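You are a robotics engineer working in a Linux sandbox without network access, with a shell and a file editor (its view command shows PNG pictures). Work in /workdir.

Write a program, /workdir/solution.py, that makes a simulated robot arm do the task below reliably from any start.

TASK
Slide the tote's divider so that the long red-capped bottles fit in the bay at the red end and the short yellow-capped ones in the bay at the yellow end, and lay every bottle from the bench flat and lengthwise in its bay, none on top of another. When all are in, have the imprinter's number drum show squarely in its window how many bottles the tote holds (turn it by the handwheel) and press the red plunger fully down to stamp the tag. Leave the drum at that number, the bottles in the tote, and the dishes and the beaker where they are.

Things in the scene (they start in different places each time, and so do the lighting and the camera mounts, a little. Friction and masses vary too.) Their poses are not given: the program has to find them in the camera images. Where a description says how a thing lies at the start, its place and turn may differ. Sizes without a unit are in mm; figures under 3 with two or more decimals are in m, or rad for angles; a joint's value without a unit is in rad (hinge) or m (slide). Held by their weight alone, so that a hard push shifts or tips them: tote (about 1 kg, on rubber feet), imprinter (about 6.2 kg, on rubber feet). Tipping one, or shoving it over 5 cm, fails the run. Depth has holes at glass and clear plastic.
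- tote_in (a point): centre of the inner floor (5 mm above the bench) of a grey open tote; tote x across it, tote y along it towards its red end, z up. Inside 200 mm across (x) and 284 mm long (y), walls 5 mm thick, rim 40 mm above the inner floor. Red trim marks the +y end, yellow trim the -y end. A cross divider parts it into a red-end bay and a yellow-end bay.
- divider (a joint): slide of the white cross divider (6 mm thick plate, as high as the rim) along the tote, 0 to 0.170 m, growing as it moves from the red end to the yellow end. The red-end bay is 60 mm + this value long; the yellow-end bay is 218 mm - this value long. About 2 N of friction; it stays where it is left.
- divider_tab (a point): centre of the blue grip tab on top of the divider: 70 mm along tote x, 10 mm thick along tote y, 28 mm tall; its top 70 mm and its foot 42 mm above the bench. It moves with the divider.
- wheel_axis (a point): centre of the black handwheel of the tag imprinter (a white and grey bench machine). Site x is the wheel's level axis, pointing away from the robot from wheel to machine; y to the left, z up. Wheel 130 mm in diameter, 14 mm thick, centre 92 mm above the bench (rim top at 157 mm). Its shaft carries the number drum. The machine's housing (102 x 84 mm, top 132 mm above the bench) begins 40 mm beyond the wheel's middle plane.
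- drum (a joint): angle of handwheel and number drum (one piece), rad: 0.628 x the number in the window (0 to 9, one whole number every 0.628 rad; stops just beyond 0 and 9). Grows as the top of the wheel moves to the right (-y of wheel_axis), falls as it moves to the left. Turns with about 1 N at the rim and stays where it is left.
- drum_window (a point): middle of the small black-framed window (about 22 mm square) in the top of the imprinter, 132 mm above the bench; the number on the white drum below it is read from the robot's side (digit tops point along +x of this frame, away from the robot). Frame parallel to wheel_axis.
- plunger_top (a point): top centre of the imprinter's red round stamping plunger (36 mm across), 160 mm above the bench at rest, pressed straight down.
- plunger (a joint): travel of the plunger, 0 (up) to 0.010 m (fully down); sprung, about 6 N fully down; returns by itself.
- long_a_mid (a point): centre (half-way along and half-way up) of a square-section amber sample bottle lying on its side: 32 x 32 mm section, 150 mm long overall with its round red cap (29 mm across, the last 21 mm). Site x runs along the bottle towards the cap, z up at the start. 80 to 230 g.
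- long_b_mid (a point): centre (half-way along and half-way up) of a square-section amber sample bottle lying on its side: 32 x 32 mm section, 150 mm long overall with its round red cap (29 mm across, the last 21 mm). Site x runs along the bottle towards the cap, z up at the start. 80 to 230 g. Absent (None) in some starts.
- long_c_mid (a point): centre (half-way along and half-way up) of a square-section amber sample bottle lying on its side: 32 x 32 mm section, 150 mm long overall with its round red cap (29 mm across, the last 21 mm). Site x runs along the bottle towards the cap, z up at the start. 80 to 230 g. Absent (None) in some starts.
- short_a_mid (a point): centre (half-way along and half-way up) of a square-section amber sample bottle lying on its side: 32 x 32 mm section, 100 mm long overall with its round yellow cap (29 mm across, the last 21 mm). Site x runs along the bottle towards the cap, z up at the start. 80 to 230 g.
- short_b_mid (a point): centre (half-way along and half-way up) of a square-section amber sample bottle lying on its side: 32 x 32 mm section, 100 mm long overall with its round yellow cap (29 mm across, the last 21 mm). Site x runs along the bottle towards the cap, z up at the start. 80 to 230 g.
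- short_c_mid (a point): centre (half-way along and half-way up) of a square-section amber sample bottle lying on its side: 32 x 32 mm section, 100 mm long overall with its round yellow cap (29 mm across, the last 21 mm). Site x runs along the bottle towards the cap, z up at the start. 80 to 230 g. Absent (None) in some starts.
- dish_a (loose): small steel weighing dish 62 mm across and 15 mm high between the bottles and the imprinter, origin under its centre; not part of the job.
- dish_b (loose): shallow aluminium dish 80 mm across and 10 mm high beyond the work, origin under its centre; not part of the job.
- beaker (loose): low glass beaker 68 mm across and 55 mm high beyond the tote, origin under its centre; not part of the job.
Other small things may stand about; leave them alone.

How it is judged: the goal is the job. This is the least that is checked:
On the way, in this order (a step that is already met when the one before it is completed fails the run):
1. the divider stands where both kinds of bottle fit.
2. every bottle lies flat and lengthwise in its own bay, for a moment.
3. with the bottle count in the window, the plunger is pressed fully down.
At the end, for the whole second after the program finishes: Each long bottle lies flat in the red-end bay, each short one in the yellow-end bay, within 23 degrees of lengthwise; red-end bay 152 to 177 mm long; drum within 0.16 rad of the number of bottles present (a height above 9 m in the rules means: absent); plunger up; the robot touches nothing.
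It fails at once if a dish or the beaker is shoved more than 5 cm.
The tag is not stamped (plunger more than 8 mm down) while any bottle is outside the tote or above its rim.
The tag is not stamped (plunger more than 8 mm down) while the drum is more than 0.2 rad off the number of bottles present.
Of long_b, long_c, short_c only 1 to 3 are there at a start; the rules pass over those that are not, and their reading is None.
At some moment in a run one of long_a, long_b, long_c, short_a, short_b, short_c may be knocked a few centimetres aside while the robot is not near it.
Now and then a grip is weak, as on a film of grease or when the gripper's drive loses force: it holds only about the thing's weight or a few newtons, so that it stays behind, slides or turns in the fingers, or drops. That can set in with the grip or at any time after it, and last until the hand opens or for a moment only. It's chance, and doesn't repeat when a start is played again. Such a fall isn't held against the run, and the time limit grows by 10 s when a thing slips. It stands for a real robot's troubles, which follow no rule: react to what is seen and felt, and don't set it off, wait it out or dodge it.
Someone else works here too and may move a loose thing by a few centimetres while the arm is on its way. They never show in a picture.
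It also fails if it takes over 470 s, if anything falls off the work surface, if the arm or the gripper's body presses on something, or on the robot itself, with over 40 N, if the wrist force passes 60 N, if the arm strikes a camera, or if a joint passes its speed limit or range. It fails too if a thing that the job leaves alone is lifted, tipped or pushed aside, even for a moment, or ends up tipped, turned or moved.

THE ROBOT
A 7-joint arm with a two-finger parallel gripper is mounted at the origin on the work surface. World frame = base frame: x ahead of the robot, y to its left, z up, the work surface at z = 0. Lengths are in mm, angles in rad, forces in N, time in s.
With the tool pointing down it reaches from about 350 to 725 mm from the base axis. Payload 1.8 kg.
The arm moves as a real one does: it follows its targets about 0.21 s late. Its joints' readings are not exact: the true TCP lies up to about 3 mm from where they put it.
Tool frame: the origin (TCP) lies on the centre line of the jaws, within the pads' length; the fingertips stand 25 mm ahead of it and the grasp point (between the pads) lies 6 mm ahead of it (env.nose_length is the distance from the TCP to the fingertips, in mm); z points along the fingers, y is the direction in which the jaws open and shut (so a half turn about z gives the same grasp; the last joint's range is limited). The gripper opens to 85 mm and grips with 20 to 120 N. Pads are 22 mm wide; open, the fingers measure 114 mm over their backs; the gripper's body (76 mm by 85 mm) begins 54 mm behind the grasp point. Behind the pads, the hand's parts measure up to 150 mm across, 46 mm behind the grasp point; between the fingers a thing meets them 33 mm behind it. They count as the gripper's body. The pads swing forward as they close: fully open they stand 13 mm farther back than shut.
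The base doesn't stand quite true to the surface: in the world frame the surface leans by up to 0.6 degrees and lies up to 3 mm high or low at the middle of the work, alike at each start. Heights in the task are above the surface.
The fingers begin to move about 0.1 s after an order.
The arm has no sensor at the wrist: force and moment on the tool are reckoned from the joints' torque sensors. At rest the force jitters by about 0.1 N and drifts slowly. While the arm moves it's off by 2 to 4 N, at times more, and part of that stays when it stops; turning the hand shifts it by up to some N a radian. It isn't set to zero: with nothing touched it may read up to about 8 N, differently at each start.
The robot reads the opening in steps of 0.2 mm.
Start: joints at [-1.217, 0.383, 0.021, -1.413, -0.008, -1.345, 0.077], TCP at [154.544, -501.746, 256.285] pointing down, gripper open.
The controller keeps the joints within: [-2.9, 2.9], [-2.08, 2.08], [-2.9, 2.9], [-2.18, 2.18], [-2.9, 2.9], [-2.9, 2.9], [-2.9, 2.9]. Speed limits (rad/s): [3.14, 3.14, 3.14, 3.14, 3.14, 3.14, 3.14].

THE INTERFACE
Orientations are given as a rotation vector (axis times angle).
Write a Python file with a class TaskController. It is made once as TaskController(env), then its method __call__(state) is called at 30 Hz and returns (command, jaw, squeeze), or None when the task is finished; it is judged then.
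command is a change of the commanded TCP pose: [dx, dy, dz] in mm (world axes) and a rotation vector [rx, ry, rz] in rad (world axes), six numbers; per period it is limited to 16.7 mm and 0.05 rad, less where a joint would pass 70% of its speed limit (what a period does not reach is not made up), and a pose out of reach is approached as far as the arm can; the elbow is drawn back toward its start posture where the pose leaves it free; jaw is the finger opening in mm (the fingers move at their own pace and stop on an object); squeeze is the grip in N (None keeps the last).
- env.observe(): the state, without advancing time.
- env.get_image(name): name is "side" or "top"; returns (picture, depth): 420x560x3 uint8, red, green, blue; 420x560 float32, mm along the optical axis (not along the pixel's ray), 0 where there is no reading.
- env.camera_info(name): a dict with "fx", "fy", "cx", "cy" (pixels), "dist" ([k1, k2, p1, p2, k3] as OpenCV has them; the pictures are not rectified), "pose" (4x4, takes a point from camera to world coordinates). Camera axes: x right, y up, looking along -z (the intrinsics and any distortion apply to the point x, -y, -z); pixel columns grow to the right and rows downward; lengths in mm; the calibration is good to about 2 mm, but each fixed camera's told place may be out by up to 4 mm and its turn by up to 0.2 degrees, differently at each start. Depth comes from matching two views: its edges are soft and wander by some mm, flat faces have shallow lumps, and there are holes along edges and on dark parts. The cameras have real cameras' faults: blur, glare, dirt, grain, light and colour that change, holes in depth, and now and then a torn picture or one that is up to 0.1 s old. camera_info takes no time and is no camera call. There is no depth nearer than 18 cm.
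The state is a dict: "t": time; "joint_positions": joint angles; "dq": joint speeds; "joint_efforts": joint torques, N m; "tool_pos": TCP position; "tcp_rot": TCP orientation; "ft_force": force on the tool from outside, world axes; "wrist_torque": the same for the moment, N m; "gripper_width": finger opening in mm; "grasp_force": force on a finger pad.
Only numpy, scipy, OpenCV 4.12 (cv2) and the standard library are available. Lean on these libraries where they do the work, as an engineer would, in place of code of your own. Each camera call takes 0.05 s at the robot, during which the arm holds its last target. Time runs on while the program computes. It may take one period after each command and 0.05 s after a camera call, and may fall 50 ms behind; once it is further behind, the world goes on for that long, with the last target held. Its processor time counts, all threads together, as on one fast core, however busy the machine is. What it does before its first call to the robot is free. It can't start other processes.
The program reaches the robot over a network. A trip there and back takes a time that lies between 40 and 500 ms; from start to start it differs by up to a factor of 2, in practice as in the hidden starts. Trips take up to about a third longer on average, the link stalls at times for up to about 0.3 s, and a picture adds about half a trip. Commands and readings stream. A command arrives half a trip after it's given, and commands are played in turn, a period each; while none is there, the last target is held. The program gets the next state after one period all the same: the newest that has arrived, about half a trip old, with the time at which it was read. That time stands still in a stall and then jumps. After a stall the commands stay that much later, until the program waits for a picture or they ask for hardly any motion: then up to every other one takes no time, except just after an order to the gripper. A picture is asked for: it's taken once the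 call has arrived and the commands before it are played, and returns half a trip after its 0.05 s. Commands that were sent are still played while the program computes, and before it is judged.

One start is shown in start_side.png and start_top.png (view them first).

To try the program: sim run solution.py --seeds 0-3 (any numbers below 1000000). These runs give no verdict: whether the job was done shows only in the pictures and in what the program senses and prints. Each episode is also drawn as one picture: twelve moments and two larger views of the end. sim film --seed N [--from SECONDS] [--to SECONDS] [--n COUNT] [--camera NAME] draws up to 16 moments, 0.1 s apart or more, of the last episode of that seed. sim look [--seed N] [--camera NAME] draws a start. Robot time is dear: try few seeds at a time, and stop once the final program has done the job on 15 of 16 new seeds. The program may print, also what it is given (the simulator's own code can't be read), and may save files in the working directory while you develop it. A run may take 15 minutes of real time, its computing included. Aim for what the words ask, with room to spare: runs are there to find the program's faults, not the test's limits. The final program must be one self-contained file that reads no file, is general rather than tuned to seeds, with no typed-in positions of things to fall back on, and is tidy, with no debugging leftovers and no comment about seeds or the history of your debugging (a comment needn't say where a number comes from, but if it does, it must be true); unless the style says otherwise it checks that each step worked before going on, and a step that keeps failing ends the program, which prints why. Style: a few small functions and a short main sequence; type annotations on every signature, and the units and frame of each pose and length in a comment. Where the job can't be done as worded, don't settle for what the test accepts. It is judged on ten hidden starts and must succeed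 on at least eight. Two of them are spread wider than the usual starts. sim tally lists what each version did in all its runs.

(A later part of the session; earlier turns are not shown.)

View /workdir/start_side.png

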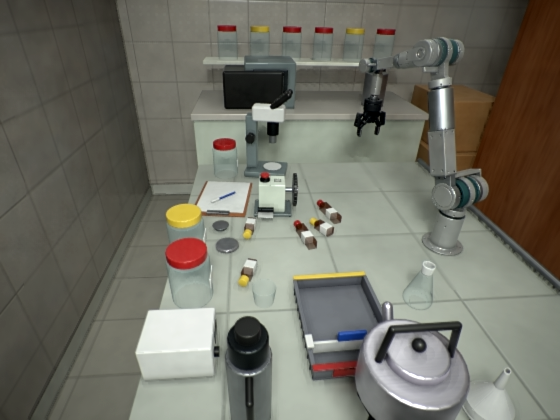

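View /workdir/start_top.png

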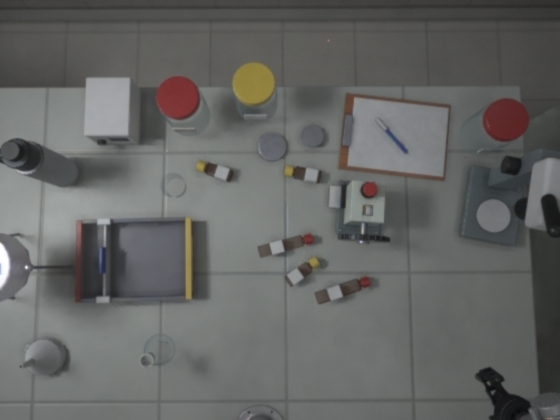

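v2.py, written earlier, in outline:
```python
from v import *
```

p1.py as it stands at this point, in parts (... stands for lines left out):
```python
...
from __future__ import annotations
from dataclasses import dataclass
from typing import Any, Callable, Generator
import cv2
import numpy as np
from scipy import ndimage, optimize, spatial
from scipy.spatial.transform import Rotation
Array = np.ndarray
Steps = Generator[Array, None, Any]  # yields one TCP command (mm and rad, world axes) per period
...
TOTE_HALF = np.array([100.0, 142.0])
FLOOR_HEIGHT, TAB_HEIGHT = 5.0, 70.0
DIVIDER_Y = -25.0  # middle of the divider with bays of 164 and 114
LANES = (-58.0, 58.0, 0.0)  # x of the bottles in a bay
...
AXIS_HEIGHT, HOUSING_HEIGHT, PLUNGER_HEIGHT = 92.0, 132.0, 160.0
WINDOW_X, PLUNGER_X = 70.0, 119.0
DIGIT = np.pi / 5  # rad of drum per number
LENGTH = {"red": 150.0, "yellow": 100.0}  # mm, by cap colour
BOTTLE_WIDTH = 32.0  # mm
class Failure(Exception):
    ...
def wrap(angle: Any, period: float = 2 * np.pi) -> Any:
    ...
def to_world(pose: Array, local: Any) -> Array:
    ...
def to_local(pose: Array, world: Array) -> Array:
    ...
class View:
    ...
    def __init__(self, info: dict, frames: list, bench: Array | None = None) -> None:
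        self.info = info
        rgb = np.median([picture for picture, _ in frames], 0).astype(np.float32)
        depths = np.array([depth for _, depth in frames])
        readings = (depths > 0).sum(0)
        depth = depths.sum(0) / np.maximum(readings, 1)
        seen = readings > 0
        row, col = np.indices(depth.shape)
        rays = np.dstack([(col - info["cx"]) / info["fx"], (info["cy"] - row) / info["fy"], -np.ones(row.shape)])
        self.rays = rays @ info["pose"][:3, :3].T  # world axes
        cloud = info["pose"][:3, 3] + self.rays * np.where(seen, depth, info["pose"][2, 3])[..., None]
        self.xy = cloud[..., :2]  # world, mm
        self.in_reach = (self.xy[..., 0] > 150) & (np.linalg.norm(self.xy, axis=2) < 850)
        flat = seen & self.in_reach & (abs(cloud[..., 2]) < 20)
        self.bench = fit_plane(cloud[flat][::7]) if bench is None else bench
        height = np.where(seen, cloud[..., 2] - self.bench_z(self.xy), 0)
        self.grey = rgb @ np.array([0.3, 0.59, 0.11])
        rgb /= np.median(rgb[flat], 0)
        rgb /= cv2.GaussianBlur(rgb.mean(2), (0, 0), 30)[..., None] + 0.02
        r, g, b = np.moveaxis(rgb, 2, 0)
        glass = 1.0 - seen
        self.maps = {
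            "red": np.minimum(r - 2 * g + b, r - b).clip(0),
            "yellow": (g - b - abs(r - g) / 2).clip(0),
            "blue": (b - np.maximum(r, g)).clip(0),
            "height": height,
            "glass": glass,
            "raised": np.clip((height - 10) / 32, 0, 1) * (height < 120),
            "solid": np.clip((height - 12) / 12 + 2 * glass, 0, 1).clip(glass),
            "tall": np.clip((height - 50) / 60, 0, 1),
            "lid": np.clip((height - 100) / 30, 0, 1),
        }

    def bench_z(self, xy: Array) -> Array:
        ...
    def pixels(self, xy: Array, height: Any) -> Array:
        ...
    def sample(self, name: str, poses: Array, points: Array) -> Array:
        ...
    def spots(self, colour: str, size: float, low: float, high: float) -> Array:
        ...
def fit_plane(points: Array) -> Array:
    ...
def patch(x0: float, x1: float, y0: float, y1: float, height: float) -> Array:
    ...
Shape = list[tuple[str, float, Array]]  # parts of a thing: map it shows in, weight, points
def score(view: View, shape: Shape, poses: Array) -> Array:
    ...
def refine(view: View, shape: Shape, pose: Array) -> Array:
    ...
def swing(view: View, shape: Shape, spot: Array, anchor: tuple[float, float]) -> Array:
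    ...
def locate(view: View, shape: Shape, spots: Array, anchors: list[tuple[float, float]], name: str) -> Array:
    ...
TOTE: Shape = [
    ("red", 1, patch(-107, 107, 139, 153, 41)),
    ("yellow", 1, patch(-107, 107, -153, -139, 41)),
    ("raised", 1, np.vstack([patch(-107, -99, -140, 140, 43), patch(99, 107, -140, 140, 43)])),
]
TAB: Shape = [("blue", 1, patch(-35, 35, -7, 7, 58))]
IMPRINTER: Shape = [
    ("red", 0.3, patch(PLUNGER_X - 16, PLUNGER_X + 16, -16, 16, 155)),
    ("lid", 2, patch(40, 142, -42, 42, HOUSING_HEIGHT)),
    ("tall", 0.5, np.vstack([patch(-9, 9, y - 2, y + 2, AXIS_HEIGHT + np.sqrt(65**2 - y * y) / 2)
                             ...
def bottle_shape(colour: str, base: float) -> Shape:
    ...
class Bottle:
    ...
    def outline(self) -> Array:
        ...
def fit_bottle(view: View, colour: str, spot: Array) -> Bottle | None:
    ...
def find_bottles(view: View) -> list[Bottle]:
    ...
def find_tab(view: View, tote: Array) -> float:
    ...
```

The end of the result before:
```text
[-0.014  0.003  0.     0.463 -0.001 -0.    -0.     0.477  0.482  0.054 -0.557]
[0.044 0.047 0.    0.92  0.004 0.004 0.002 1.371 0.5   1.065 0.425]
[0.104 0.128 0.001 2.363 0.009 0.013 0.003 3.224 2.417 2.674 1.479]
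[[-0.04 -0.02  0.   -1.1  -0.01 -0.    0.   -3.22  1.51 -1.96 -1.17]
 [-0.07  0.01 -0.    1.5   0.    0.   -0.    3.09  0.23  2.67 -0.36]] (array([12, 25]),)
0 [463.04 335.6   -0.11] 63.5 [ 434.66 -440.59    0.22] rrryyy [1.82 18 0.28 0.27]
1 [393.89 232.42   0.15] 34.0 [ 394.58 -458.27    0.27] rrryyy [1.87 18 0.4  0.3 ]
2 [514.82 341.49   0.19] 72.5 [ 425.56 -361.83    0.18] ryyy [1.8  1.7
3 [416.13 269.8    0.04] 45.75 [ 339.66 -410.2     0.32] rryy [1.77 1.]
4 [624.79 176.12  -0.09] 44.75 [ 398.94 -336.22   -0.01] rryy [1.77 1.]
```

```bash
cd /workdir; cat > t3.py <<'E'
from v2 import *
im=np.zeros((1000,1700),np.float32)
for k in range(12):
  D=load(k)
  for cam in ('top','side'):
    d=D[cam][0][1];P=cloud(d,D['info'][cam])[(d>0)&(cv2.dilate(d,np.ones((3,3)))-cv2.erode(d,np.ones((3,3)))<25)]
    P=P[(P[:,0]>0)&(P[:,0]<999)&(abs(P[:,1])<849)&(P[:,2]>10)]
    np.maximum.at(im,(999-P[:,0].astype(int),849-P[:,1].astype(int)),P[:,2])
im=cv2.dilate(im,np.ones((3,3)))
c=cv2.applyColorMap(np.clip(im/2,0,255).astype(np.uint8),cv2.COLORMAP_TURBO)
for x in range(0,1000,100): cv2.line(c,(0,999-x),(1700,999-x),(90,90,90)); cv2.putText(c,str(x),(0,995-x),0,.5,(255,255,255))
for y in range(-800,850,100): cv2.line(c,(849-y,0),(849-y,999),(90,90,90)); cv2.putText(c,str(y),(852-y,15),0,.5,(255,255,255))
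cv2.imwrite('m.png',c)
for n,(a,b,e,f) in dict(funnel=(150,300,-280,-150),mic=(450,750,-620,-500),ket=(250,550,520,620)).items(): print(n,im[999-b:999-a,849-f:849-e].max())
E
python3 t3.py
```

View /workdir/m.png

```text
funnel 626.9935
mic 418.26492
ket 335.1345
```

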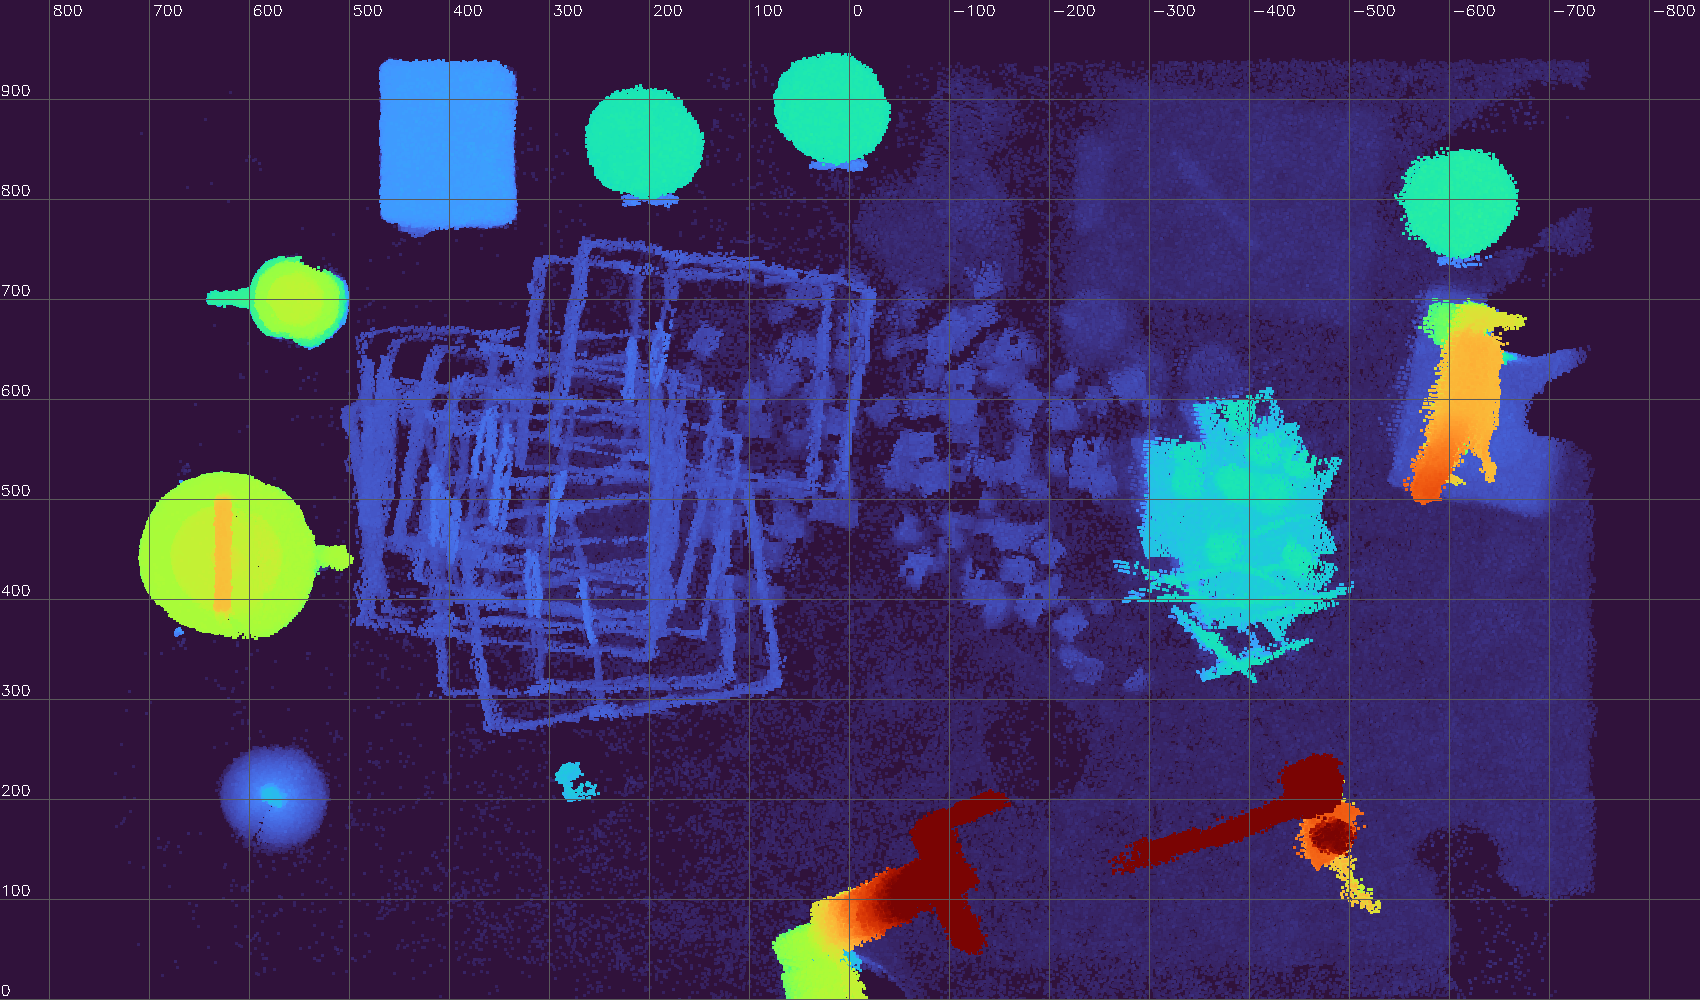

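```bash
cd /workdir; python3 - <<'E'
s=open('p1.py').read()
s=s.replace('cloud = info["pose"][:3, 3] + self.rays * np.where(seen, depth, info["pose"][2, 3])[..., None]',
'''eye = info["pose"][:3, 3]
        cloud = eye + self.rays * np.where(seen, depth, (25 - eye[2]) / self.rays[..., 2])[..., None]  # holes: z = 25''')
open('p1.py','w').write(s)
E
cat > p2.py <<'E'


# ---------------------------------------------------------------- reading the drum

DRUM_ANGLES = np.arange(-0.25, 9.26, 0.05) * DIGIT  # rad, the angles the drum may have
DRUM_RADIUS = 37.0  # mm
NUMERALS = ("abcdef", "bc", "abged", "abgcd", "fgbc", "afgcd", "afgedc", "abc", "abcdefg", "abfgcd")
SEGMENTS = {  # middle (up, left) and half sizes of the seven segments, mm on the drum
    "a": (8, 0, 1.1, 5.5), "g": (0, 0, 1.1, 5.5), "d": (-8, 0, 1.1, 5.5),
    "f": (4, 4.4, 5.1, 1.1), "b": (4, -4.4, 5.1, 1.1), "e": (-4, 4.4, 5.1, 1.1), "c": (-4, -4.4, 5.1, 1.1),
}


def box(x: Array, y: Array, half_x: float, half_y: float) -> Array:
    """1 inside a centred rectangle and 0 outside, with a soft edge; mm."""
    return np.clip(0.5 + (half_x - abs(x)) / 0.8, 0, 1) * np.clip(0.5 + (half_y - abs(y)) / 0.8, 0, 1)


class Window:
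    """The few pixels that show the drum's window, and a drawing of the window to compare them with."""

    def __init__(self, view: View, imprinter: Array) -> None:
        middle = to_world(imprinter, (WINDOW_X, 0))
        row, col = view.pixels(middle, HOUSING_HEIGHT).round().astype(int)
        crop = view.grey[row - 9:row + 10, col - 9:col + 10]
        fine = np.mgrid[-28:29, -28:29] / 3 + np.array([row, col])[:, None, None]
        rays = np.dstack([ndimage.map_coordinates(view.rays[..., i], fine, order=1) for i in range(3)])
        eye = view.info["pose"][:3, 3]
        hits = eye + rays * (view.bench_z(middle) + HOUSING_HEIGHT - eye[2]) / rays[..., 2:]
        self.xy = to_local(imprinter, hits) - (WINDOW_X, 0)  # mm on the housing's top, 3 x 3 per pixel
        self.slant = to_local(np.array([0, 0, imprinter[2]]), rays[28, 28] / -rays[28, 28, 2])  # xy per mm down
        self.used = abs(self.xy[1::3, 1::3]).max(2) < 16
        self.seen = crop[self.used] / np.percentile(crop[self.used], 90)

    def misfit(self, angle: float, fit: Array) -> Array:
        """Grey-level errors of the drawing at a drum angle; fit is its shift (x, y in mm) and blur (pixels)."""
        x, y = np.moveaxis(self.xy - fit[:2], 2, 0)

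        def outline(depth: float, half_x: float, half_y: float) -> Array:
            return box(x + depth * self.slant[0], y + depth * self.slant[1], half_x, half_y)

        frame = np.maximum(outline(-1, 13.5, 12.3), outline(0, 13.5, 12.3))
        hole = np.minimum(outline(-1, 11.5, 10.3), outline(0, 11.5, 10.3))
        drum = np.minimum(hole, outline(3, 11.5, 10.3))
        drop, lean = HOUSING_HEIGHT - AXIS_HEIGHT, np.arctan(self.slant[1])
        around = np.arcsin(np.clip((y + drop * self.slant[1]) * np.cos(lean) / DRUM_RADIUS, -1, 1)) - lean
        up = x + self.slant[0] * (drop - DRUM_RADIUS * np.cos(around))
        number = np.round((around + angle) / DIGIT).astype(int)
        left = (around + angle - number * DIGIT) * DRUM_RADIUS
        ink = np.zeros_like(x)
        for name, (mid_up, mid_left, *half) in SEGMENTS.items():
            lit = np.array([name in numeral for numeral in NUMERALS])[number % 10]
            ink = np.maximum(ink, lit * box(up - mid_up, left - mid_left, *half))
        lid, white = 1 - frame, drum * (1 - ink)
        layers = np.dstack([lid, frame - hole + drum * ink, hole - drum, white,
                            lid * x / 15, lid * y / 15, white * x / 10, white * y / 10])
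        layers = cv2.GaussianBlur(layers, (0, 0), 3 * fit[2])[1::3, 1::3][self.used]
        usual, trust = np.array([1, 0.3, 0.5, 0.9, 0, 0, 0, 0]), np.array([0, 0.3, 0.3, 0.3, 0.1, 0.1, 0.3, 0.3])
        terms, wanted = np.vstack([layers, np.diag(trust)]), np.r_[self.seen, trust * usual]
        return terms @ np.linalg.lstsq(terms, wanted, rcond=None)[0] - wanted

    def read(self) -> tuple[Array, Array]:
        """The cost (minus log likelihood) of each of DRUM_ANGLES, and the window's shift (imprinter xy, mm)."""
        fit = np.array([0, 0, 0.65])
        bounds = ([-6, -6, 0.35, -1], [6, 6, 1.2, 7])
        for angles in (DRUM_ANGLES[::4], DRUM_ANGLES[::2]):
            angle = min(angles, key=lambda a: np.sum(self.misfit(a, fit) ** 2))
            fit = optimize.least_squares(lambda p: self.misfit(p[3], p[:3]), np.r_[fit, angle], bounds=bounds,
                                         x_scale=[1, 1, 0.2, 0.03], max_nfev=12).x[:3]
        errors = np.array([np.sum(self.misfit(a, fit) ** 2) for a in DRUM_ANGLES])
        return 15 * np.log(errors / errors.min()), fit[:2]


def after_turn(cost: Array, turn: float) -> Array:
    """The cost of each drum angle after the hand turned by turn (rad); the wheel may have slipped."""
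    moved = DRUM_ANGLES[:, None] - DRUM_ANGLES
    slipped = np.where(abs(moved - turn / 2) < abs(turn) / 2 + 0.05, 5, 15)
    return (cost + np.minimum(((moved - turn) / 0.06) ** 2 / 2, slipped)).min(1)


# ---------------------------------------------------------------- moving

STILL = np.zeros(6)
PARK = np.array([265.0, 0, 330, 0, 0])  # hand pose that leaves the top camera's view of the work free
ARM_LENGTH, SHOULDER_Z, WRIST_TO_TCP = 785.0, 214.0, 284.0  # mm; usable shoulder-to-wrist distance


def hand_rotation(hand: Array) -> Rotation:
    """World orientation of a hand pose: TCP x, y, z (world, mm), yaw and pitch of the tool's x axis (rad)."""
    return Rotation.from_euler("ZYX", [hand[3], -hand[4], np.pi])


class Arm:
    """Motion primitives. Each is a generator of commands; the hand poses are as in hand_rotation."""

    def __init__(self, state: dict) -> None:
        self.state, self.jaw, self.hand = state, 85.0, np.zeros(5)
        self.sync()

    def sync(self) -> None:
        """Take the measured pose for the commanded one; valid at rest and out of contact."""
        self.rotation = Rotation.from_rotvec(self.state["tcp_rot"])
        yaw = self.rotation.as_euler("ZYX")[0]
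        self.hand = np.r_[self.state["tool_pos"], self.hand[3] + wrap(yaw - self.hand[3]), self.hand[4]]

    def lag(self) -> float:
        """Distance (mm) from the measured TCP to the commanded one."""
        return float(np.linalg.norm(self.hand[:3] - self.state["tool_pos"]))

    def step(self, hand: Array) -> Array:
        """The command that leads to a nearby hand pose."""
        rotation = hand_rotation(hand)
        command = np.r_[hand[:3] - self.hand[:3], (rotation * self.rotation.inv()).as_rotvec()]
        self.hand, self.rotation = hand, rotation
        return command

    def wait(self, seconds: float, done: Callable[[], bool] = bool) -> Steps:
        """Stand still until done() or for the given time."""
        end = self.state["t"] + seconds
        while self.state["t"] < end and not done():
            yield STILL

    def glide(self, hand: Array, speed: float = 280) -> Steps:
        """Move in a straight line at a mean speed in mm/s, without waiting for the arm to follow."""
        start, change = self.hand, hand - self.hand
        distance = np.linalg.norm(change[:3])
        seconds = max(distance / speed, np.sqrt(distance / 200), np.linalg.norm(change[3:]) / 0.85)
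        for u in np.linspace(0, 1, int(30 * seconds) + 3)[1:]:
            yield self.step(start + change * u * u * (3 - 2 * u))

    def reach(self, hand: Array, speed: float = 280) -> Steps:
        """Move through free space and make sure of having arrived."""
        for _ in range(3):
            yield from self.glide(hand, speed)
            yield from self.wait(2.5, lambda: self.lag() < 1)
            if self.lag() < 1.5:
                return
            self.sync()
        raise Failure(f"the hand cannot reach {hand[:3].round()}")

    def fly(self, hand: Array, cruise_z: float) -> Steps:
        """Reach a hand pose from above, crossing at a world z (mm) or as high as the arm can."""
        def above(below: Array) -> Array:
            ceiling = SHOULDER_Z - WRIST_TO_TCP + np.sqrt(max(ARM_LENGTH**2 - below[:2] @ below[:2], 0))
            return np.r_[below[:2], max(below[2], min(cruise_z, ceiling)), below[3:]]

        yield from self.glide(above(self.hand))
        yield from self.glide(above(hand))
        yield from self.reach(hand)

    def creep(self, path: Array, limit: float, lead: float = 4.0) -> Steps:
        """Follow closely spaced hand poses until the force changes by limit (N); True if that stopped it.

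        The command never leads the measured TCP by more than lead (mm), which bounds the contact
        force however late the readings are.
        """
        force = np.array(self.state["ft_force"])

        def touching() -> bool:
            return bool(np.linalg.norm(self.state["ft_force"] - force) > limit)

        for hand in path:
            yield from self.wait(2.5, lambda: self.lag() < lead or touching())
            if touching() or self.lag() >= lead:
                return True
            yield self.step(hand)
        yield from self.wait(2.5, lambda: self.lag() < 0.8 or touching())
        return touching()

    def lower(self, z: float, limit: float, lead: float = 4.0) -> Steps:
        """Creep straight down to a world z (mm); True if something is in the way."""
        end = np.r_[self.hand[:2], z, self.hand[3:]]
        path = np.linspace(self.hand, end, int(abs(self.hand[2] - z) / 0.6) + 2)
        return (yield from self.creep(path, limit, lead))

    def rise(self, distance: float) -> Steps:
        """Move straight up, mm."""
        yield from self.glide(self.hand + (0, 0, distance, 0, 0))

    def grip(self) -> Steps:
        """Close the fingers; returns their opening, mm."""
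        self.jaw = 0.0
        yield from self.wait(2.0, lambda: self.state["grasp_force"] > 10 or self.state["gripper_width"] < 2)
        yield from self.wait(0.15)
        return self.state["gripper_width"]

    def release(self, opening: float) -> Steps:
        """Open the fingers to a width in mm."""
        self.jaw = opening
        yield from self.wait(2.0, lambda: self.state["gripper_width"] > opening - 2)


# ---------------------------------------------------------------- choosing grasps


def is_stowed(bottle: Bottle, tote: Array, divider: float) -> bool:
    """Whether a bottle lies flat and lengthwise in its bay; divider is y in the tote frame, mm."""
    x, y = to_local(tote, bottle.pose)
    return bool(abs(x) < TOTE_HALF[0] - 10 and abs(y - bay_middle(bottle.colour, divider)) < 18
                and abs(wrap(bottle.pose[2] - tote[2] - np.pi / 2, np.pi)) < 0.25 and is_flat(bottle, FLOOR_HEIGHT))


def is_flat(bottle: Bottle, base: float) -> bool:
    """Whether a bottle lies level on a surface at the height base, mm."""
    return bottle.top < base + BOTTLE_WIDTH + 7 and abs(bottle.pitch) < 0.17


def bay_middle(colour: str, divider: float) -> float:
    """y (tote frame, mm) of the middle of a colour's bay."""
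    return (divider + (TOTE_HALF[1] + 3) * (1 if colour == "red" else -1)) / 2


def free_lane(bottle: Bottle, bottles: list[Bottle], tote: Array, divider: float) -> Array | None:
    """A place (tote xy, mm) in the bottle's bay with room for it and the fingers."""
    y = bay_middle(bottle.colour, divider)
    others = to_local(tote, np.vstack([b.outline() for b in bottles if b is not bottle] + [np.zeros((0, 2))]))
    beside = others[abs(others[:, 1] - y) < LENGTH[bottle.colour] / 2, 0]
    lanes = sorted(LANES, key=lambda x: abs(np.linalg.norm(to_world(tote, (x, y))) - 550))
    return next((np.array([x, y]) for x in lanes if np.all(abs(beside - x) > 46)), None)


@dataclass
class Grasp:
    offset: float  # along the bottle from its middle, mm
    opening: float  # mm
    merit: float  # room around the hand, less penalties, mm


def best_grasp(view: View, bottle: Bottle) -> Grasp:
    """The grasp nearest the bottle's centre of mass that leaves room around the hand."""
    end = LENGTH[bottle.colour] / 2
    x, y = np.moveaxis(abs(local := to_local(bottle.pose, view.xy)), 2, 0)
    height = cv2.medianBlur((view.maps["height"] + 35 * view.maps["glass"]).astype(np.float32), 3)
    near = (x < 160) & (y < 120) & ((x > end + 7) | (y > 23))
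    points, over_tips = local[near], height[near] - (bottle.top - 21)
    grasps = []
    for opening in (60, 52, 44):
        parts = ((11, opening / 2 + 14.5, 1), (20, opening / 2 + 33, 38), (45, 75, 65))  # half sizes, underside
        for offset in np.arange(17 - end, end - 39, 5):
            room = min(np.max(abs(points[over_tips > under] - (offset, 0)) - half, 1).min(initial=8)
                       for *half, under in parts)
            grasps.append(Grasp(offset, opening, room - 0.1 * abs(offset + 8) - 0.3 * (60 - opening)))
    return max(grasps, key=lambda g: g.merit)


# ---------------------------------------------------------------- the job


class Job:
    """The steps of the job, and what has been seen of the bench."""

    def __init__(self, env: Any) -> None:
        self.env, self.arm = env, Arm(env.observe())
        self.offset = np.zeros(3)  # mm from where the camera sees a point to where the arm finds it
        self.view = self.photograph(None)
        tab_places = [(0, y) for y in range(-90, 86, 7)]
        self.tote = locate(self.view, TOTE, self.view.spots("blue", 8, 35, 90), tab_places, "tote")
        self.imprinter = locate(self.view, IMPRINTER, self.view.spots("red", 3, 135, 180), [(PLUNGER_X, 0)], "imprinter")
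        self.divider = find_tab(self.view, self.tote)
        self.bottles = find_bottles(self.view)
        self.count = len(self.bottles)

    def photograph(self, bench: Array | None) -> View:
        """A fresh view; several frames outvote torn pictures and chance holes."""
        return View(self.env.camera_info("top"), [self.env.get_image("top") for _ in range(3)], bench)

    def look(self) -> Steps:
        """Move out of the way and find the tote, its divider and the bottles afresh."""
        yield from self.arm.glide(np.r_[self.arm.hand[:2], max(self.arm.hand[2], 110), self.arm.hand[3:]])
        yield from self.arm.glide(PARK)
        self.view = self.photograph(self.view.bench)
        self.tote = refine(self.view, TOTE, self.tote)
        self.divider = find_tab(self.view, self.tote)
        self.bottles = find_bottles(self.view)
        yield STILL

    def hand_at(self, xy: Array, height: float, yaw: float) -> Array:
        """The hand pose with the fingertips over world xy at a height (mm), tool x along yaw or against it."""
        bearing = np.arctan2(xy[1], xy[0])
        tcp = np.r_[xy, self.view.bench_z(xy) + height + self.env.nose_length] + self.offset
        return np.r_[tcp, bearing + wrap(yaw - bearing, np.pi), 0]

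    def learn_offset(self, direction: float, error: float, gain: float) -> None:
        """Allow for a thing seen error (mm) along a world direction (rad) from where the hand left it."""
        if abs(error) < 13:
            self.offset[:2] -= gain * error * np.array([np.cos(direction), np.sin(direction)])

    def touch_off(self) -> Steps:
        """Feel for the tote's floor to tie the camera's heights to the arm's."""
        floor = self.hand_at(to_world(self.tote, (0, bay_middle("yellow", self.divider))), FLOOR_HEIGHT, self.tote[2])
        self.arm.jaw = 0.0
        yield from self.arm.fly(floor + (0, 0, 12, 0, 0), floor[2] + 95)
        if not (yield from self.arm.lower(floor[2] - 14, limit=8, lead=3)):
            raise Failure("the tote's floor is not where it was seen")
        self.offset[2] = self.arm.state["tool_pos"][2] - floor[2]

    def set_divider(self, tolerance: float) -> Steps:
        """Slide the divider by its tab until it is within tolerance (mm) of its place."""
        for attempt in range(5):
            if abs(self.divider - DIVIDER_Y) < tolerance:
                return
            start, end = (self.hand_at(to_world(self.tote, (0, y)), TAB_HEIGHT - 18, self.tote[2])
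                          for y in (self.divider, DIVIDER_Y))
            end[3] = start[3]
            self.arm.jaw = 40.0
            yield from self.arm.fly(start + (0, 0, 22, 0, 0), start[2] + 40)
            blocked = yield from self.arm.lower(start[2], limit=10)
            held = not blocked and 6 < (yield from self.arm.grip()) < 14
            if held:
                yield from self.arm.reach(end, speed=50)
            yield from self.arm.release(40)
            yield from self.look()
            if held:
                self.learn_offset(self.tote[2] + np.pi / 2, self.divider - DIVIDER_Y, 0.5 if attempt else 1)
        raise Failure("the divider does not stay at its place")

    def pick(self, bottle: Bottle, grasp: Grasp) -> Steps:
        """Grip a bottle; True if it is between the fingers."""
        in_tote = np.all(abs(to_local(self.tote, bottle.pose)) < TOTE_HALF)
        base = FLOOR_HEIGHT if in_tote else 0
        flat = is_flat(bottle, base)
        top = base + BOTTLE_WIDTH if flat else bottle.top + np.tan(bottle.pitch) * (grasp.offset + 23.5)
        hand = self.hand_at(to_world(bottle.pose, (grasp.offset, 0)), top - 22, bottle.pose[2])
        if not flat:
            hand[4] = np.clip(bottle.pitch, -0.5, 0.5) * np.cos(hand[3] - bottle.pose[2])
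        clear = 26 if flat and not in_tote and grasp.merit > 0 else 42
        self.arm.jaw = grasp.opening
        yield from self.arm.fly(hand + (0, 0, clear, 0, 0), 215)
        if (yield from self.arm.lower(hand[2], limit=10)):
            return False
        return abs((yield from self.arm.grip()) - BOTTLE_WIDTH) < 5

    def place(self, bottle: Bottle, grasp: Grasp, lane: Array) -> Steps:
        """Lay the gripped bottle at lane (tote xy, mm); True if it stayed in the hand and went all the way down."""
        along = grasp.offset * np.cos(self.arm.hand[3] - bottle.pose[2])  # mm along tool x
        hand = self.hand_at(to_world(self.tote, lane), FLOOR_HEIGHT + 11, self.tote[2] + np.pi / 2)
        hand[:2] += along * np.array([np.cos(hand[3]), np.sin(hand[3])])
        yield from self.arm.fly(hand + (0, 0, 48, 0, 0), hand[2] + 85)
        if self.arm.state["gripper_width"] < BOTTLE_WIDTH - 8:
            return False
        return not (yield from self.arm.lower(hand[2], limit=12, lead=10))

    def next_move(self, astray: list[Bottle]) -> tuple[Bottle, Grasp, Array]:
        """The bottle to move next, its grasp and its lane; a stowed one if it takes up two lanes."""
        off_lane = [b for b in self.bottles if min(abs(to_local(self.tote, b.pose)[0] - x) for x in LANES) > 7]
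        for bottles in (astray, off_lane):
            moves = [(b, best_grasp(self.view, b), lane) for b in bottles
                     if (lane := free_lane(b, self.bottles, self.tote, self.divider)) is not None]
            if moves:  # Bottles already along the tote are the least affected by an error in the offset.
                return max(moves, key=lambda m: min(m[1].merit, 3) + (m[0].top > 46) * 20
                           + 5 * abs(np.sin(m[0].pose[2] - self.tote[2])))
        raise Failure("there is no room left in the tote")

    def stow_bottles(self) -> Steps:
        """Move bottles until all are seen lying in their bays."""
        gain = 1.0
        for _ in range(14):
            yield from self.set_divider(tolerance=4.5)
            self.count = max(self.count, len(self.bottles))
            astray = [b for b in self.bottles if not is_stowed(b, self.tote, self.divider)]
            if not astray and len(self.bottles) == self.count:
                return
            laid = False
            if astray:
                bottle, grasp, lane = self.next_move(astray)
                laid = (yield from self.pick(bottle, grasp)) and (yield from self.place(bottle, grasp, lane))
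                yield from self.arm.release(max(self.arm.state["gripper_width"], BOTTLE_WIDTH) + 11)
                yield from self.arm.rise(60 if laid else 140)
            yield from self.look()
            if laid and self.bottles:
                error = min((to_local(self.tote, b.pose) - lane for b in self.bottles), key=np.linalg.norm)
                self.learn_offset(self.tote[2], error[0], gain)
                gain = max(gain / 2, 0.3)
        raise Failure(f"could not get all {self.count} bottles into their bays")

    def rim_path(self, wheel: Array, turn: float) -> Array:
        """Hand poses that hold the rim of the wheel at a pose and turn it by turn (rad, as the drum counts)."""
        axis = self.hand_at(wheel[:2], AXIS_HEIGHT - self.env.nose_length, wheel[2] + np.pi / 2)
        left = np.array([-np.sin(wheel[2]), np.cos(wheel[2])])
        radius = 47 + self.env.nose_length
        for least in (0, -0.15, -0.3):  # Lean left, over the cleared bench, as far as the arm can fold.
            wrist = axis[:2] + left * (radius + WRIST_TO_TCP) * np.sin(least + abs(turn))
            if np.linalg.norm(wrist) > 400:
                break
        leans = least + np.linspace(max(turn, 0), max(-turn, 0), int(abs(turn) / 0.01) + 2)
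        sense = left @ (np.cos(axis[3]), np.sin(axis[3]))
        return axis + np.c_[np.outer(radius * np.sin(leans), left), radius * np.cos(leans), 0 * leans, -sense * leans]

    def turn_wheel(self, wheel: Array, turn: float, lead: float) -> Steps:
        """Pinch the top of the wheel and turn it; returns how far the hand turned, rad."""
        path = self.rim_path(wheel, turn)
        outward = np.r_[hand_rotation(path[0]).apply([0, 0, -1]), 0, 0]
        self.arm.jaw = 34.0
        yield from self.arm.fly(path[0] + 23 * outward, 235)
        turned = 0.0
        if not (yield from self.arm.creep(np.linspace(self.arm.hand, path[0], 40), limit=10)):
            force = np.array(self.arm.state["ft_force"])
            if abs((yield from self.arm.grip()) - 14) < 5:
                axis = np.array([np.cos(wheel[2]), np.sin(wheel[2]), 0, 0, 0])
                for _ in range(3):  # Give way along the axis until the pinch is centred.
                    push = (self.arm.state["ft_force"] - force) @ axis[:3]
                    if abs(push) < 4:
                        break
                    shift = axis * np.clip(push / 8, -2.5, 2.5)
                    path, self.offset = path + shift, self.offset + shift[:3]
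                    yield from self.arm.glide(path[0])
                    yield from self.arm.wait(1.0)
                yield from self.arm.creep(path, limit=15, lead=lead)
                turned = np.sign(turn) * abs(self.arm.hand[4] - path[0, 4])
        yield from self.arm.release(34)
        yield from self.arm.glide(self.arm.hand + np.r_[hand_rotation(self.arm.hand).apply([0, 0, -55]), 0, 0])
        return turned

    def set_drum(self) -> Steps:
        """Turn the drum by at most one number at a time until the readings agree that it shows the count."""
        goal, cost = self.count * DIGIT, np.zeros(len(DRUM_ANGLES))
        for _ in range(12):
            self.imprinter = refine(self.view, IMPRINTER, self.imprinter)
            reading, shift = Window(self.view, self.imprinter).read()
            self.imprinter[:2] = to_world(self.imprinter, shift)
            cost = cost + reading - (cost + reading).min()
            angle, plausible = DRUM_ANGLES[cost.argmin()], DRUM_ANGLES[cost < 4]
            if abs(angle - goal) < 0.07 and np.all(abs(plausible - goal) < 0.15):
                return
            number = round(angle / DIGIT)
            aims = np.array([number - 1, number, number + 1]) * DIGIT
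            aim = min((a for a in aims if 0.05 < abs(a - angle) < 1.2 * DIGIT), key=lambda a: abs(a - goal))
            near_stop = np.any(abs(DRUM_ANGLES[cost < 10] + aim - angle - 4.5 * DIGIT) > 4.5 * DIGIT)
            turned = yield from self.turn_wheel(self.imprinter, aim - angle, lead=2.5 if near_stop else 12)
            cost = after_turn(cost, turned)
            yield from self.look()
        raise Failure(f"could not make the drum show {self.count}")

    def stamp(self) -> Steps:
        """Press the plunger against its end stop with the closed fingers."""
        for _ in range(3):
            top = self.hand_at(to_world(self.imprinter, (PLUNGER_X, 0)), PLUNGER_HEIGHT, self.imprinter[2])
            self.arm.jaw = 0.0
            yield from self.arm.fly(top + (0, 0, 7, 0, 0), 235)
            stopped = yield from self.arm.lower(top[2] - 20, limit=15, lead=3)
            yield from self.arm.wait(0.4)
            travel = top[2] - self.arm.state["tool_pos"][2]
            yield from self.arm.rise(60)
            yield from self.look()
            if stopped and 5 < travel < 17:
                return
            self.imprinter = refine(self.view, IMPRINTER, self.imprinter)
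        raise Failure("the plunger does not go fully down")

    def run(self) -> Steps:
        """The main sequence."""
        yield from self.arm.glide(PARK)
        yield from self.touch_off()
        yield from self.set_divider(tolerance=3)
        yield from self.stow_bottles()
        yield from self.set_drum()
        yield from self.stow_bottles()
        yield from self.stamp()
        yield from self.stow_bottles()
        yield from self.arm.reach(PARK)
        print(f"Done: {self.count} bottles stowed, tag stamped.")


class TaskController:
    """Plays the job's commands, one per period."""

    def __init__(self, env: Any) -> None:
        self.job = Job(env)
        self.commands = self.job.run()

    def __call__(self, state: dict) -> tuple[Array, float, float] | None:
        self.job.arm.state = state
        try:
            return next(self.commands), self.job.arm.jaw, 20.0
        except StopIteration:
            return None
        except Failure as failure:
            print(f"Stopped: {failure}.")
            return None
E
python3 - <<'E'
s=open('p2.py').read()
s=s.replace('''self.env, self.arm = env, Arm(env.observe())
        self.offset = np.zeros(3)  # mm from where the camera sees a point to where the arm finds it
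        self.view = self.photograph(None)
''','''self.env = env
        self.offset = np.zeros(3)  # mm from where the camera sees a point to where the arm finds it
        self.view = self.photograph(None)
        self.arm = Arm(env.observe())
''')
open('solution.py','w').write(open('p1.py').read()+s)
E
cat > devtail.py <<'E'


# ---- development logging
import pickle, os, functools
np.set_printoptions(precision=2, suppress=True, linewidth=200)
LOG = dict(views=[], trace=[], events=[]); J = []
def _say(*a):
    t = J[0].arm.state['t'] if J else 0
    print('%6.1f' % t, *a); LOG['events'].append((t, a))
def _gen(cls, name, after):
    f = getattr(cls, name)
    def g(self, *a, **k):
        n = len(LOG['trace'])
        r = yield from f(self, *a, **k)
        after(self, r, n, *a, **k); return r
    setattr(cls, name, g)
def _df(n):
    F = np.array([s['ft_force'] for _, s, _ in LOG['trace'][max(n-1,0):]]); d = F - F[0]
    return d[np.linalg.norm(d, axis=1).argmax()]
def _bs(j): return ' '.join('%s%s(%.0f,%.0f,%.2f|%.0f,%.2f)' % (b.colour[0], '*' * is_stowed(b, j.tote, j.divider), *(to_local(j.tote, b.pose) - (0, bay_middle(b.colour, j.divider))), wrap(b.pose[2] - j.tote[2] - np.pi / 2, np.pi), b.top, b.pitch) for b in j.bottles)
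_gen(Job, 'look', lambda j, r, n: _say('look', j.tote, j.divider, j.offset, _bs(j)))
_gen(Job, 'touch_off', lambda j, r, n: _say('touch', j.offset))
_gen(Job, 'pick', lambda j, r, n, b, g: _say('pick', b.colour, b.pose, 'off %.0f open %.0f merit %.1f' % (g.offset, g.opening, g.merit), r, j.arm.state['gripper_width'], round(j.arm.state['grasp_force'],1)))
_gen(Job, 'place', lambda j, r, n, b, g, l: _say('place', l, r, j.arm.state['gripper_width'], round(j.arm.state['grasp_force'],1)))
_gen(Job, 'turn_wheel', lambda j, r, n, w, t, lead: (_say('turn', w, round(t,2), round(r,2), lead, j.offset), LOG['views'].append(float(r))))
_gen(Job, 'stamp', lambda j, r, n: _say('stamped'))
_gen(Arm, 'creep', lambda a, r, n, *x, **k: (r or np.linalg.norm(_df(n)) > 6) and _say('   creep', r, 'dF', _df(n), 'z', round(a.state['tool_pos'][2],1), 'lag %.1f' % a.lag()))
_sy = Arm.sync
def _sync(a):
    if J: _say('   SYNC', a.hand, a.lag())
    _sy(a)
Arm.sync = _sync
_ph = Job.photograph
def _photo(j, bench):
    fr = []; env = j.env
    class E:
        camera_info = env.camera_info
        def get_image(s, n): fr.append(env.get_image(n)); return fr[-1]
    j.env = E(); j.env.camera_info = env.camera_info; v = _ph(j, bench); j.env = env
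    LOG['views'].append(dict(info=v.info, frames=fr, bench=v.bench)); return v
Job.photograph = _photo
_rd = Window.read
def _read(w):
    c, s = _rd(w); o = [i for i in np.argsort(c) if c[i] <= c[max(i-3, 0):i+4].min()][:3]
    LOG['views'][-1]['imp'] = J[0].imprinter.copy()
    _say('read', DRUM_ANGLES[o] / DIGIT, c[o], s); return c, s
Window.read = _read
_TC = TaskController
class TaskController(_TC):
    def __call__(self, st):
        if not J: J.append(self.job); _say('start', self.job.tote, self.job.divider, self.job.imprinter, _bs(self.job)); self.id = '%d_%d' % tuple(self.job.tote[:2]); print('id', self.id)
        LOG['trace'].append((self.job.arm.hand.copy(), dict(st), self.job.arm.jaw))
        r = _TC.__call__(self, st)
        if r is None: pickle.dump(LOG, open('/workdir/logs/%s.pkl' % self.id, 'wb'))
        return r
E
mkdir -p logs; cat solution.py devtail.py > dev.py; time sim run dev.py --seeds 0
```

```text
seed 0: stopped at 296.67 s: the program stopped with an error, or used up its computing time (296.67 s, 6.77 s of it while the program computed)
  peaks (forces smoothed over 0.04 s; joint_speed as a share of its limit): {'wrist_N': 14.1, 'joint_speed': 0.5}; upsets: ['long_b knocked at 49.8 s']
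  printed:
    Traceback (most recent call last):
      File "/workdir/dev.py", line 769, in __call__
        if r is None: pickle.dump(LOG, open('/workdir/logs/%s.pkl' % self.id, 'wb'))
                      ~~~~~~~~~~~^^^^^^^^^^^^^^^^^^^^^^^^^^^^^^^^^^^^^^^^^^^^^^^^^^^
    OSError: [Errno 27] File too large
       1.7 start [463.01 335.55  -0.11] 63.5 [ 434.78 -440.13    0.22] r(46,-610,1.56|33,-0.03) y(19,-177,-1.35|34,-0.04) r(194,-515,-0.59|31,0.01) y(222,-536,0.06|31,0.06) r(197,-378,-1.04|30,0.00) y(58,-310,-0.12|29,0.06)
    id 463_335
       8.9    SYNC [458.53 295.05  42.94  -0.11   0.  ] 4.907955305005576
      13.6    creep True dF [-1.33 -0.05  7.93] z 29.4 lag 3.2
      13.6 touch [ 0.    0.   -1.58]
      29.0    SYNC [460.26 310.71  76.22  -0.11   0.  ] 6.729590418324536
      36.7 look [463.43 335.51  -0.11] -22.25 [ 0.    0.   -1.58] r(46,-567,1.56|33,-0.00) r(194,-472,-0.59|31,-0.02) y(19,-134,-1.37|32,-0.03) y(222,-493,0.03|30,0.06) r(197,-336,-1.04|30,0.00) y(58,-267,-0.13|28,0.03)
      42.2    SYNC [ 619.29 -272.85   64.53   -1.65    0.  ] 5.695060551428154
      48.8 pick yellow [ 620.22 -262.14    1.49] off -8 open 60 merit 8.0 True 31.563000000000002 22.6
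      58.5 place [ 58.   -83.62] True 31.563000000000002 22.2
      64.1 look [463.27 335.54  -0.11] -22.25 [-0.31 -2.73 -1.58] y*(60,-10,-0.00|38,0.03) r(45,-567,1.55|34,-0.02) y(19,-135,-1.36|33,-0.03) r(127,-463,-0.50|32,0.01) y(58,-267,-0.12|29,0.03) r(197,-336,-1.04|30,0.03)
      73.0 pick yellow [482.04 -19.13  -1.8 ] off -8 open 60 merit 8.0 True 31.563000000000002 24.1
      80.5 place [  0.   -83.62] True 31.563000000000002 23.6
      85.9 look [463.29 335.64  -0.11] -22.5 [-2.38 -2.5  -1.58] y*(-0,2,-0.00|37,0.01) y*(60,-9,0.01|37,0.02) r(46,-567,1.56|33,-0.03) r(127,-463,-0.50|33,-0.03) y(19,-134,-1.37|32,-0.01) r(197,-335,-1.04|29,0.04)
      94.6 pick red [545.06 -77.34   0.96] off -8 open 60 merit 8.0 True 31.563000000000002 23.1
     102.2 place [-58.    61.25] True 31.563000000000002 22.6
     107.6 look [463.4  335.58  -0.11] -22.25 [-2.38 -2.5  -1.58] r*(-58,3,0.00|38,0.03) y*(0,2,-0.00|38,-0.01) y*(60,-9,-0.01|36,0.05) r(45,-568,1.56|33,-0.05) y(19,-135,-1.36|33,-0.02) r(196,-336,-1.04|30,0.03)
     116.2 pick red [628.4   41.39   0.42] off -8 open 60 merit 8.0 True 31.563000000000002 22.2
     123.6 place [ 0.   61.38] True 31.563000000000002 21.8
     129.2 look [463.12 335.47  -0.11] -22.25 [-2.44 -2.5  -1.58] r*(-57,3,-0.01|38,0.05) y*(60,-9,-0.01|37,0.05) y*(0,2,-0.00|38,0.00) r*(0,1,0.00|39,-0.02) r(45,-568,1.56|32,-0.03) y(19,-135,-1.36|34,-0.05)
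     137.4 pick yellow [458.14 116.57  -3.04] off -8 open 60 merit 8.0 True 31.563000000000002 22.9
     145.2 place [-58.   -83.62] True 31.563000000000002 22.6
     150.6 look [463.31 335.69  -0.11] -22.5 [-2.53 -2.49 -1.58] r*(-57,4,-0.00|36,0.04) y*(-0,2,-0.01|38,0.00) y*(60,-10,-0.03|37,0.02) y*(-58,-2,-0.02|37,0.02) r*(1,1,0.00|39,-0.01) r(44,-568,1.55|34,-0.05)
     159.5 pick red [ 452.7  -172.41   -0.12] off -8 open 60 merit 8.0 True 31.563000000000002 22.5
     168.3 place [58.   61.25] True 31.563000000000002 22.1
     174.0 look [463.34 335.52  -0.11] -22.5 [-2.58 -2.48 -1.58] y*(-0,2,-0.00|39,-0.03) r*(-58,3,-0.00|37,0.04) y*(60,-9,-0.03|38,0.02) r*(58,0,0.00|36,0.01) y*(-58,-2,-0.03|37,0.03) r*(0,1,0.00|39,-0.03)
     174.0 read [8.55 6.55 0.55] [0.   1.03 1.21] [-1.84 -3.11]
     187.7    creep True dF [ 0.98 -0.42  0.23] z 170.5 lag 5.8
     188.9 turn [ 433.6  -444.31    0.23] -0.35 -0.0 2.5 [-1.09 -2.1  -1.58]
     193.0 look [463.19 335.66  -0.11] -22.5 [-1.09 -2.1  -1.58] r*(-57,3,-0.00|38,0.03) y*(-0,2,-0.01|38,0.02) y*(60,-9,-0.01|37,0.01) y*(-58,-1,-0.02|37,0.02) r*(58,-1,-0.00|37,0.01) r*(0,0,0.00|39,-0.02)
     193.0 read [8.55 0.55 6.55] [0.   2.56 2.62] [-1.45 -3.1 ]
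     207.9    creep True dF [-0.38  0.34  0.77] z 169.9 lag 3.9
     209.1 turn [ 433.54 -443.87    0.22] -0.35 -0.0 2.5 [ 0.69 -1.69 -1.58]
     213.1 look [463.32 335.62  -0.11] -22.5 [ 0.69 -1.69 -1.58] y*(60,-10,-0.03|38,-0.03) r*(-58,3,-0.00|37,0.01) y*(-58,-2,-0.01|38,0.01) r*(58,-0,-0.00|37,0.02) y*(-0,2,-0.01|37,0.01) r*(0,1,0.00|39,-0.02)
     213.1 read [8.55 6.55 0.55] [0.   3.01 4.75] [-1.91 -3.05]
     228.5    creep False dF [ 2.91  0.25 -5.8 ] z 165.6 lag 1.9
     229.7 turn [ 433.53 -443.6     0.22] -0.35 -0.35 12 [ 2.37 -1.31 -1.58]
     233.6 look [463.52 335.62  -0.11] -22.5 [ 2.37 -1.31 -1.58] y*(60,-9,-0.01|37,0.02) r*(-58,4,0.00|36,0.04) y*(-0,2,0.01|38,0.01) r*(58,-0,-0.00|37,0.01) y*(-58,-2,-0.00|37,0.02) r*(-0,1,0.00|38,-0.02)
     233.6 read [-0.05  7.95  5.95] [0.   2.15 4.39] [-1.76 -2.53]
     257.0    creep False dF [1.88 1.47 6.8 ] z 157.9 lag 1.8
     258.2 turn [ 433.67 -444.3     0.23] -0.6 -0.6 2.5 [ 2.37 -1.31 -1.58]
     262.3 look [463.33 335.65  -0.11] -22.5 [ 2.37 -1.31 -1.58] y*(-0,2,0.00|38,-0.03) r*(-58,3,-0.00|37,0.04) y*(60,-10,-0.02|38,0.00) r*(58,-0,0.00|36,0.01) y*(-58,-2,-0.01|37,0.02) r*(-0,0,-0.00|39,-0.02)
     262.3 read [7.05 1.05 0.4 ] [0.   7.54 9.26] [-2.55 -3.06]
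     275.5    creep False dF [  6.87  -4.84 -12.19] z 155.1 lag 1.7
     276.8 turn [ 433.11 -443.7     0.22] -0.66 -0.66 12 [ 2.37 -1.31 -1.58]
     280.8 look [463.53 335.64  -0.11] -22.5 [ 2.37 -1.31 -1.58] y*(60,-10,-0.01|37,0.03) y*(-0,2,-0.00|38,0.02) r*(58,-0,-0.00|36,0.02) r*(-58,4,-0.00|36,0.02) y*(-58,-2,-0.01|37,0.04) r*(-0,1,-0.00|38,-0.01)
     280.8 read [5.9 2.3 4.9] [0.   6.19 7.95] [-1.67 -3.48]
     291.2    creep True dF [-2.04  2.06 12.96] z 179.8 lag 3.2
     296.4 look [463.42 335.64  -0.11] -22.5 [ 2.37 -1.31 -1.58] y*(60,-10,-0.03|38,0.02) r*(-58,3,-0.01|37,0.05) y*(-58,-2,-0.02|38,0.02) r*(58,-0,-0.00|37,0.01) r*(-0,0,0.00|39,0.01) y*(-0,2,-0.00|36,0.02)
     296.4 stamped
    Done: 6 bottles stowed, tag stamped.
seed 0 drawn, picture: /workdir/pics/film_34_0.png
1 run

real	5m6.696s
user	0m0.018s
sys	0m0.011s
```

View /workdir/pics/film_34_0.png

```bash
cd /workdir; ls -la logs; sim film --seed 0 --from 182 --to 188 --n 6 --camera side; sim tally
```

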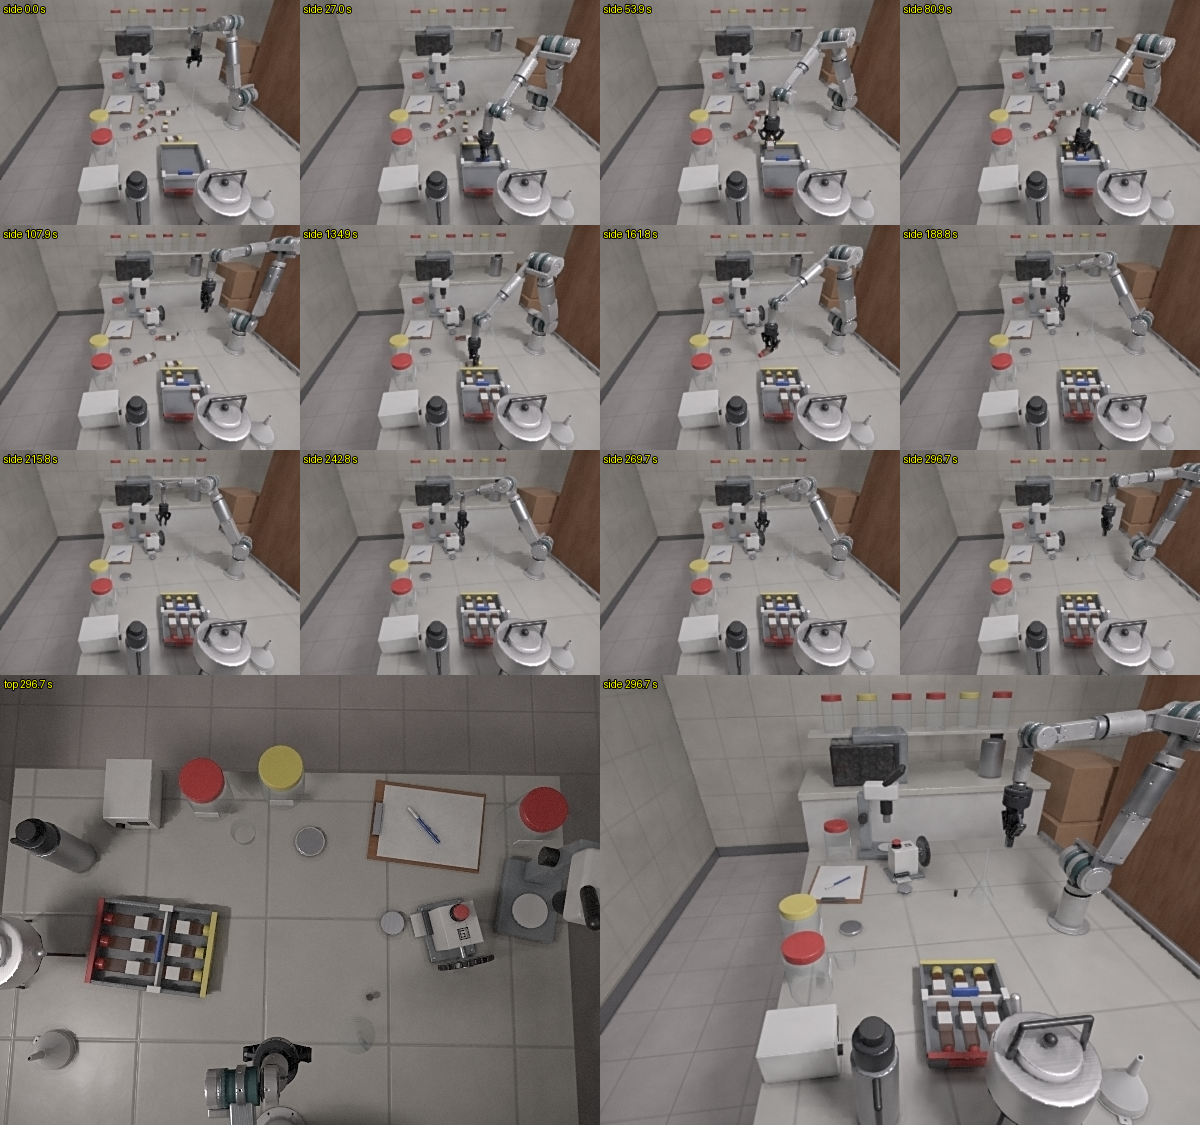

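```text
total 65544
drwxr-xr-x 2 agent agent     4096 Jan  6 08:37 .
drwxr-xr-x 5 agent agent     4096 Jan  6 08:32 ..
-rw-r--r-- 1 agent agent 67108864 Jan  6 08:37 463_335.pkl
picture: /workdir/pics/part_0_0.png
version 1, cap.py: 2 runs, on seeds 0-1; peak wrist force 0 N, highest fall 0 mm, largest shift of a thing to be left alone 0 mm
version 2, cap.py: 10 runs, on seeds 2-11; peak wrist force 0 N, highest fall 0 mm, largest shift of a thing to be left alone 0 mm
version 3, exp1.py: 1 runs, on seeds 0; peak wrist force 30 N, highest fall 0 mm, largest shift of a thing to be left alone 0 mm
version 4, cap.py: 20 runs, on seeds 12-31; peak wrist force 0 N, highest fall 0 mm, largest shift of a thing to be left alone 0 mm
version 5, dev.py: 1 runs, on seeds 0; peak wrist force 14 N, highest fall 0 mm, largest shift of a thing to be left alone 0 mm
The program as it stands hasn't run.
```

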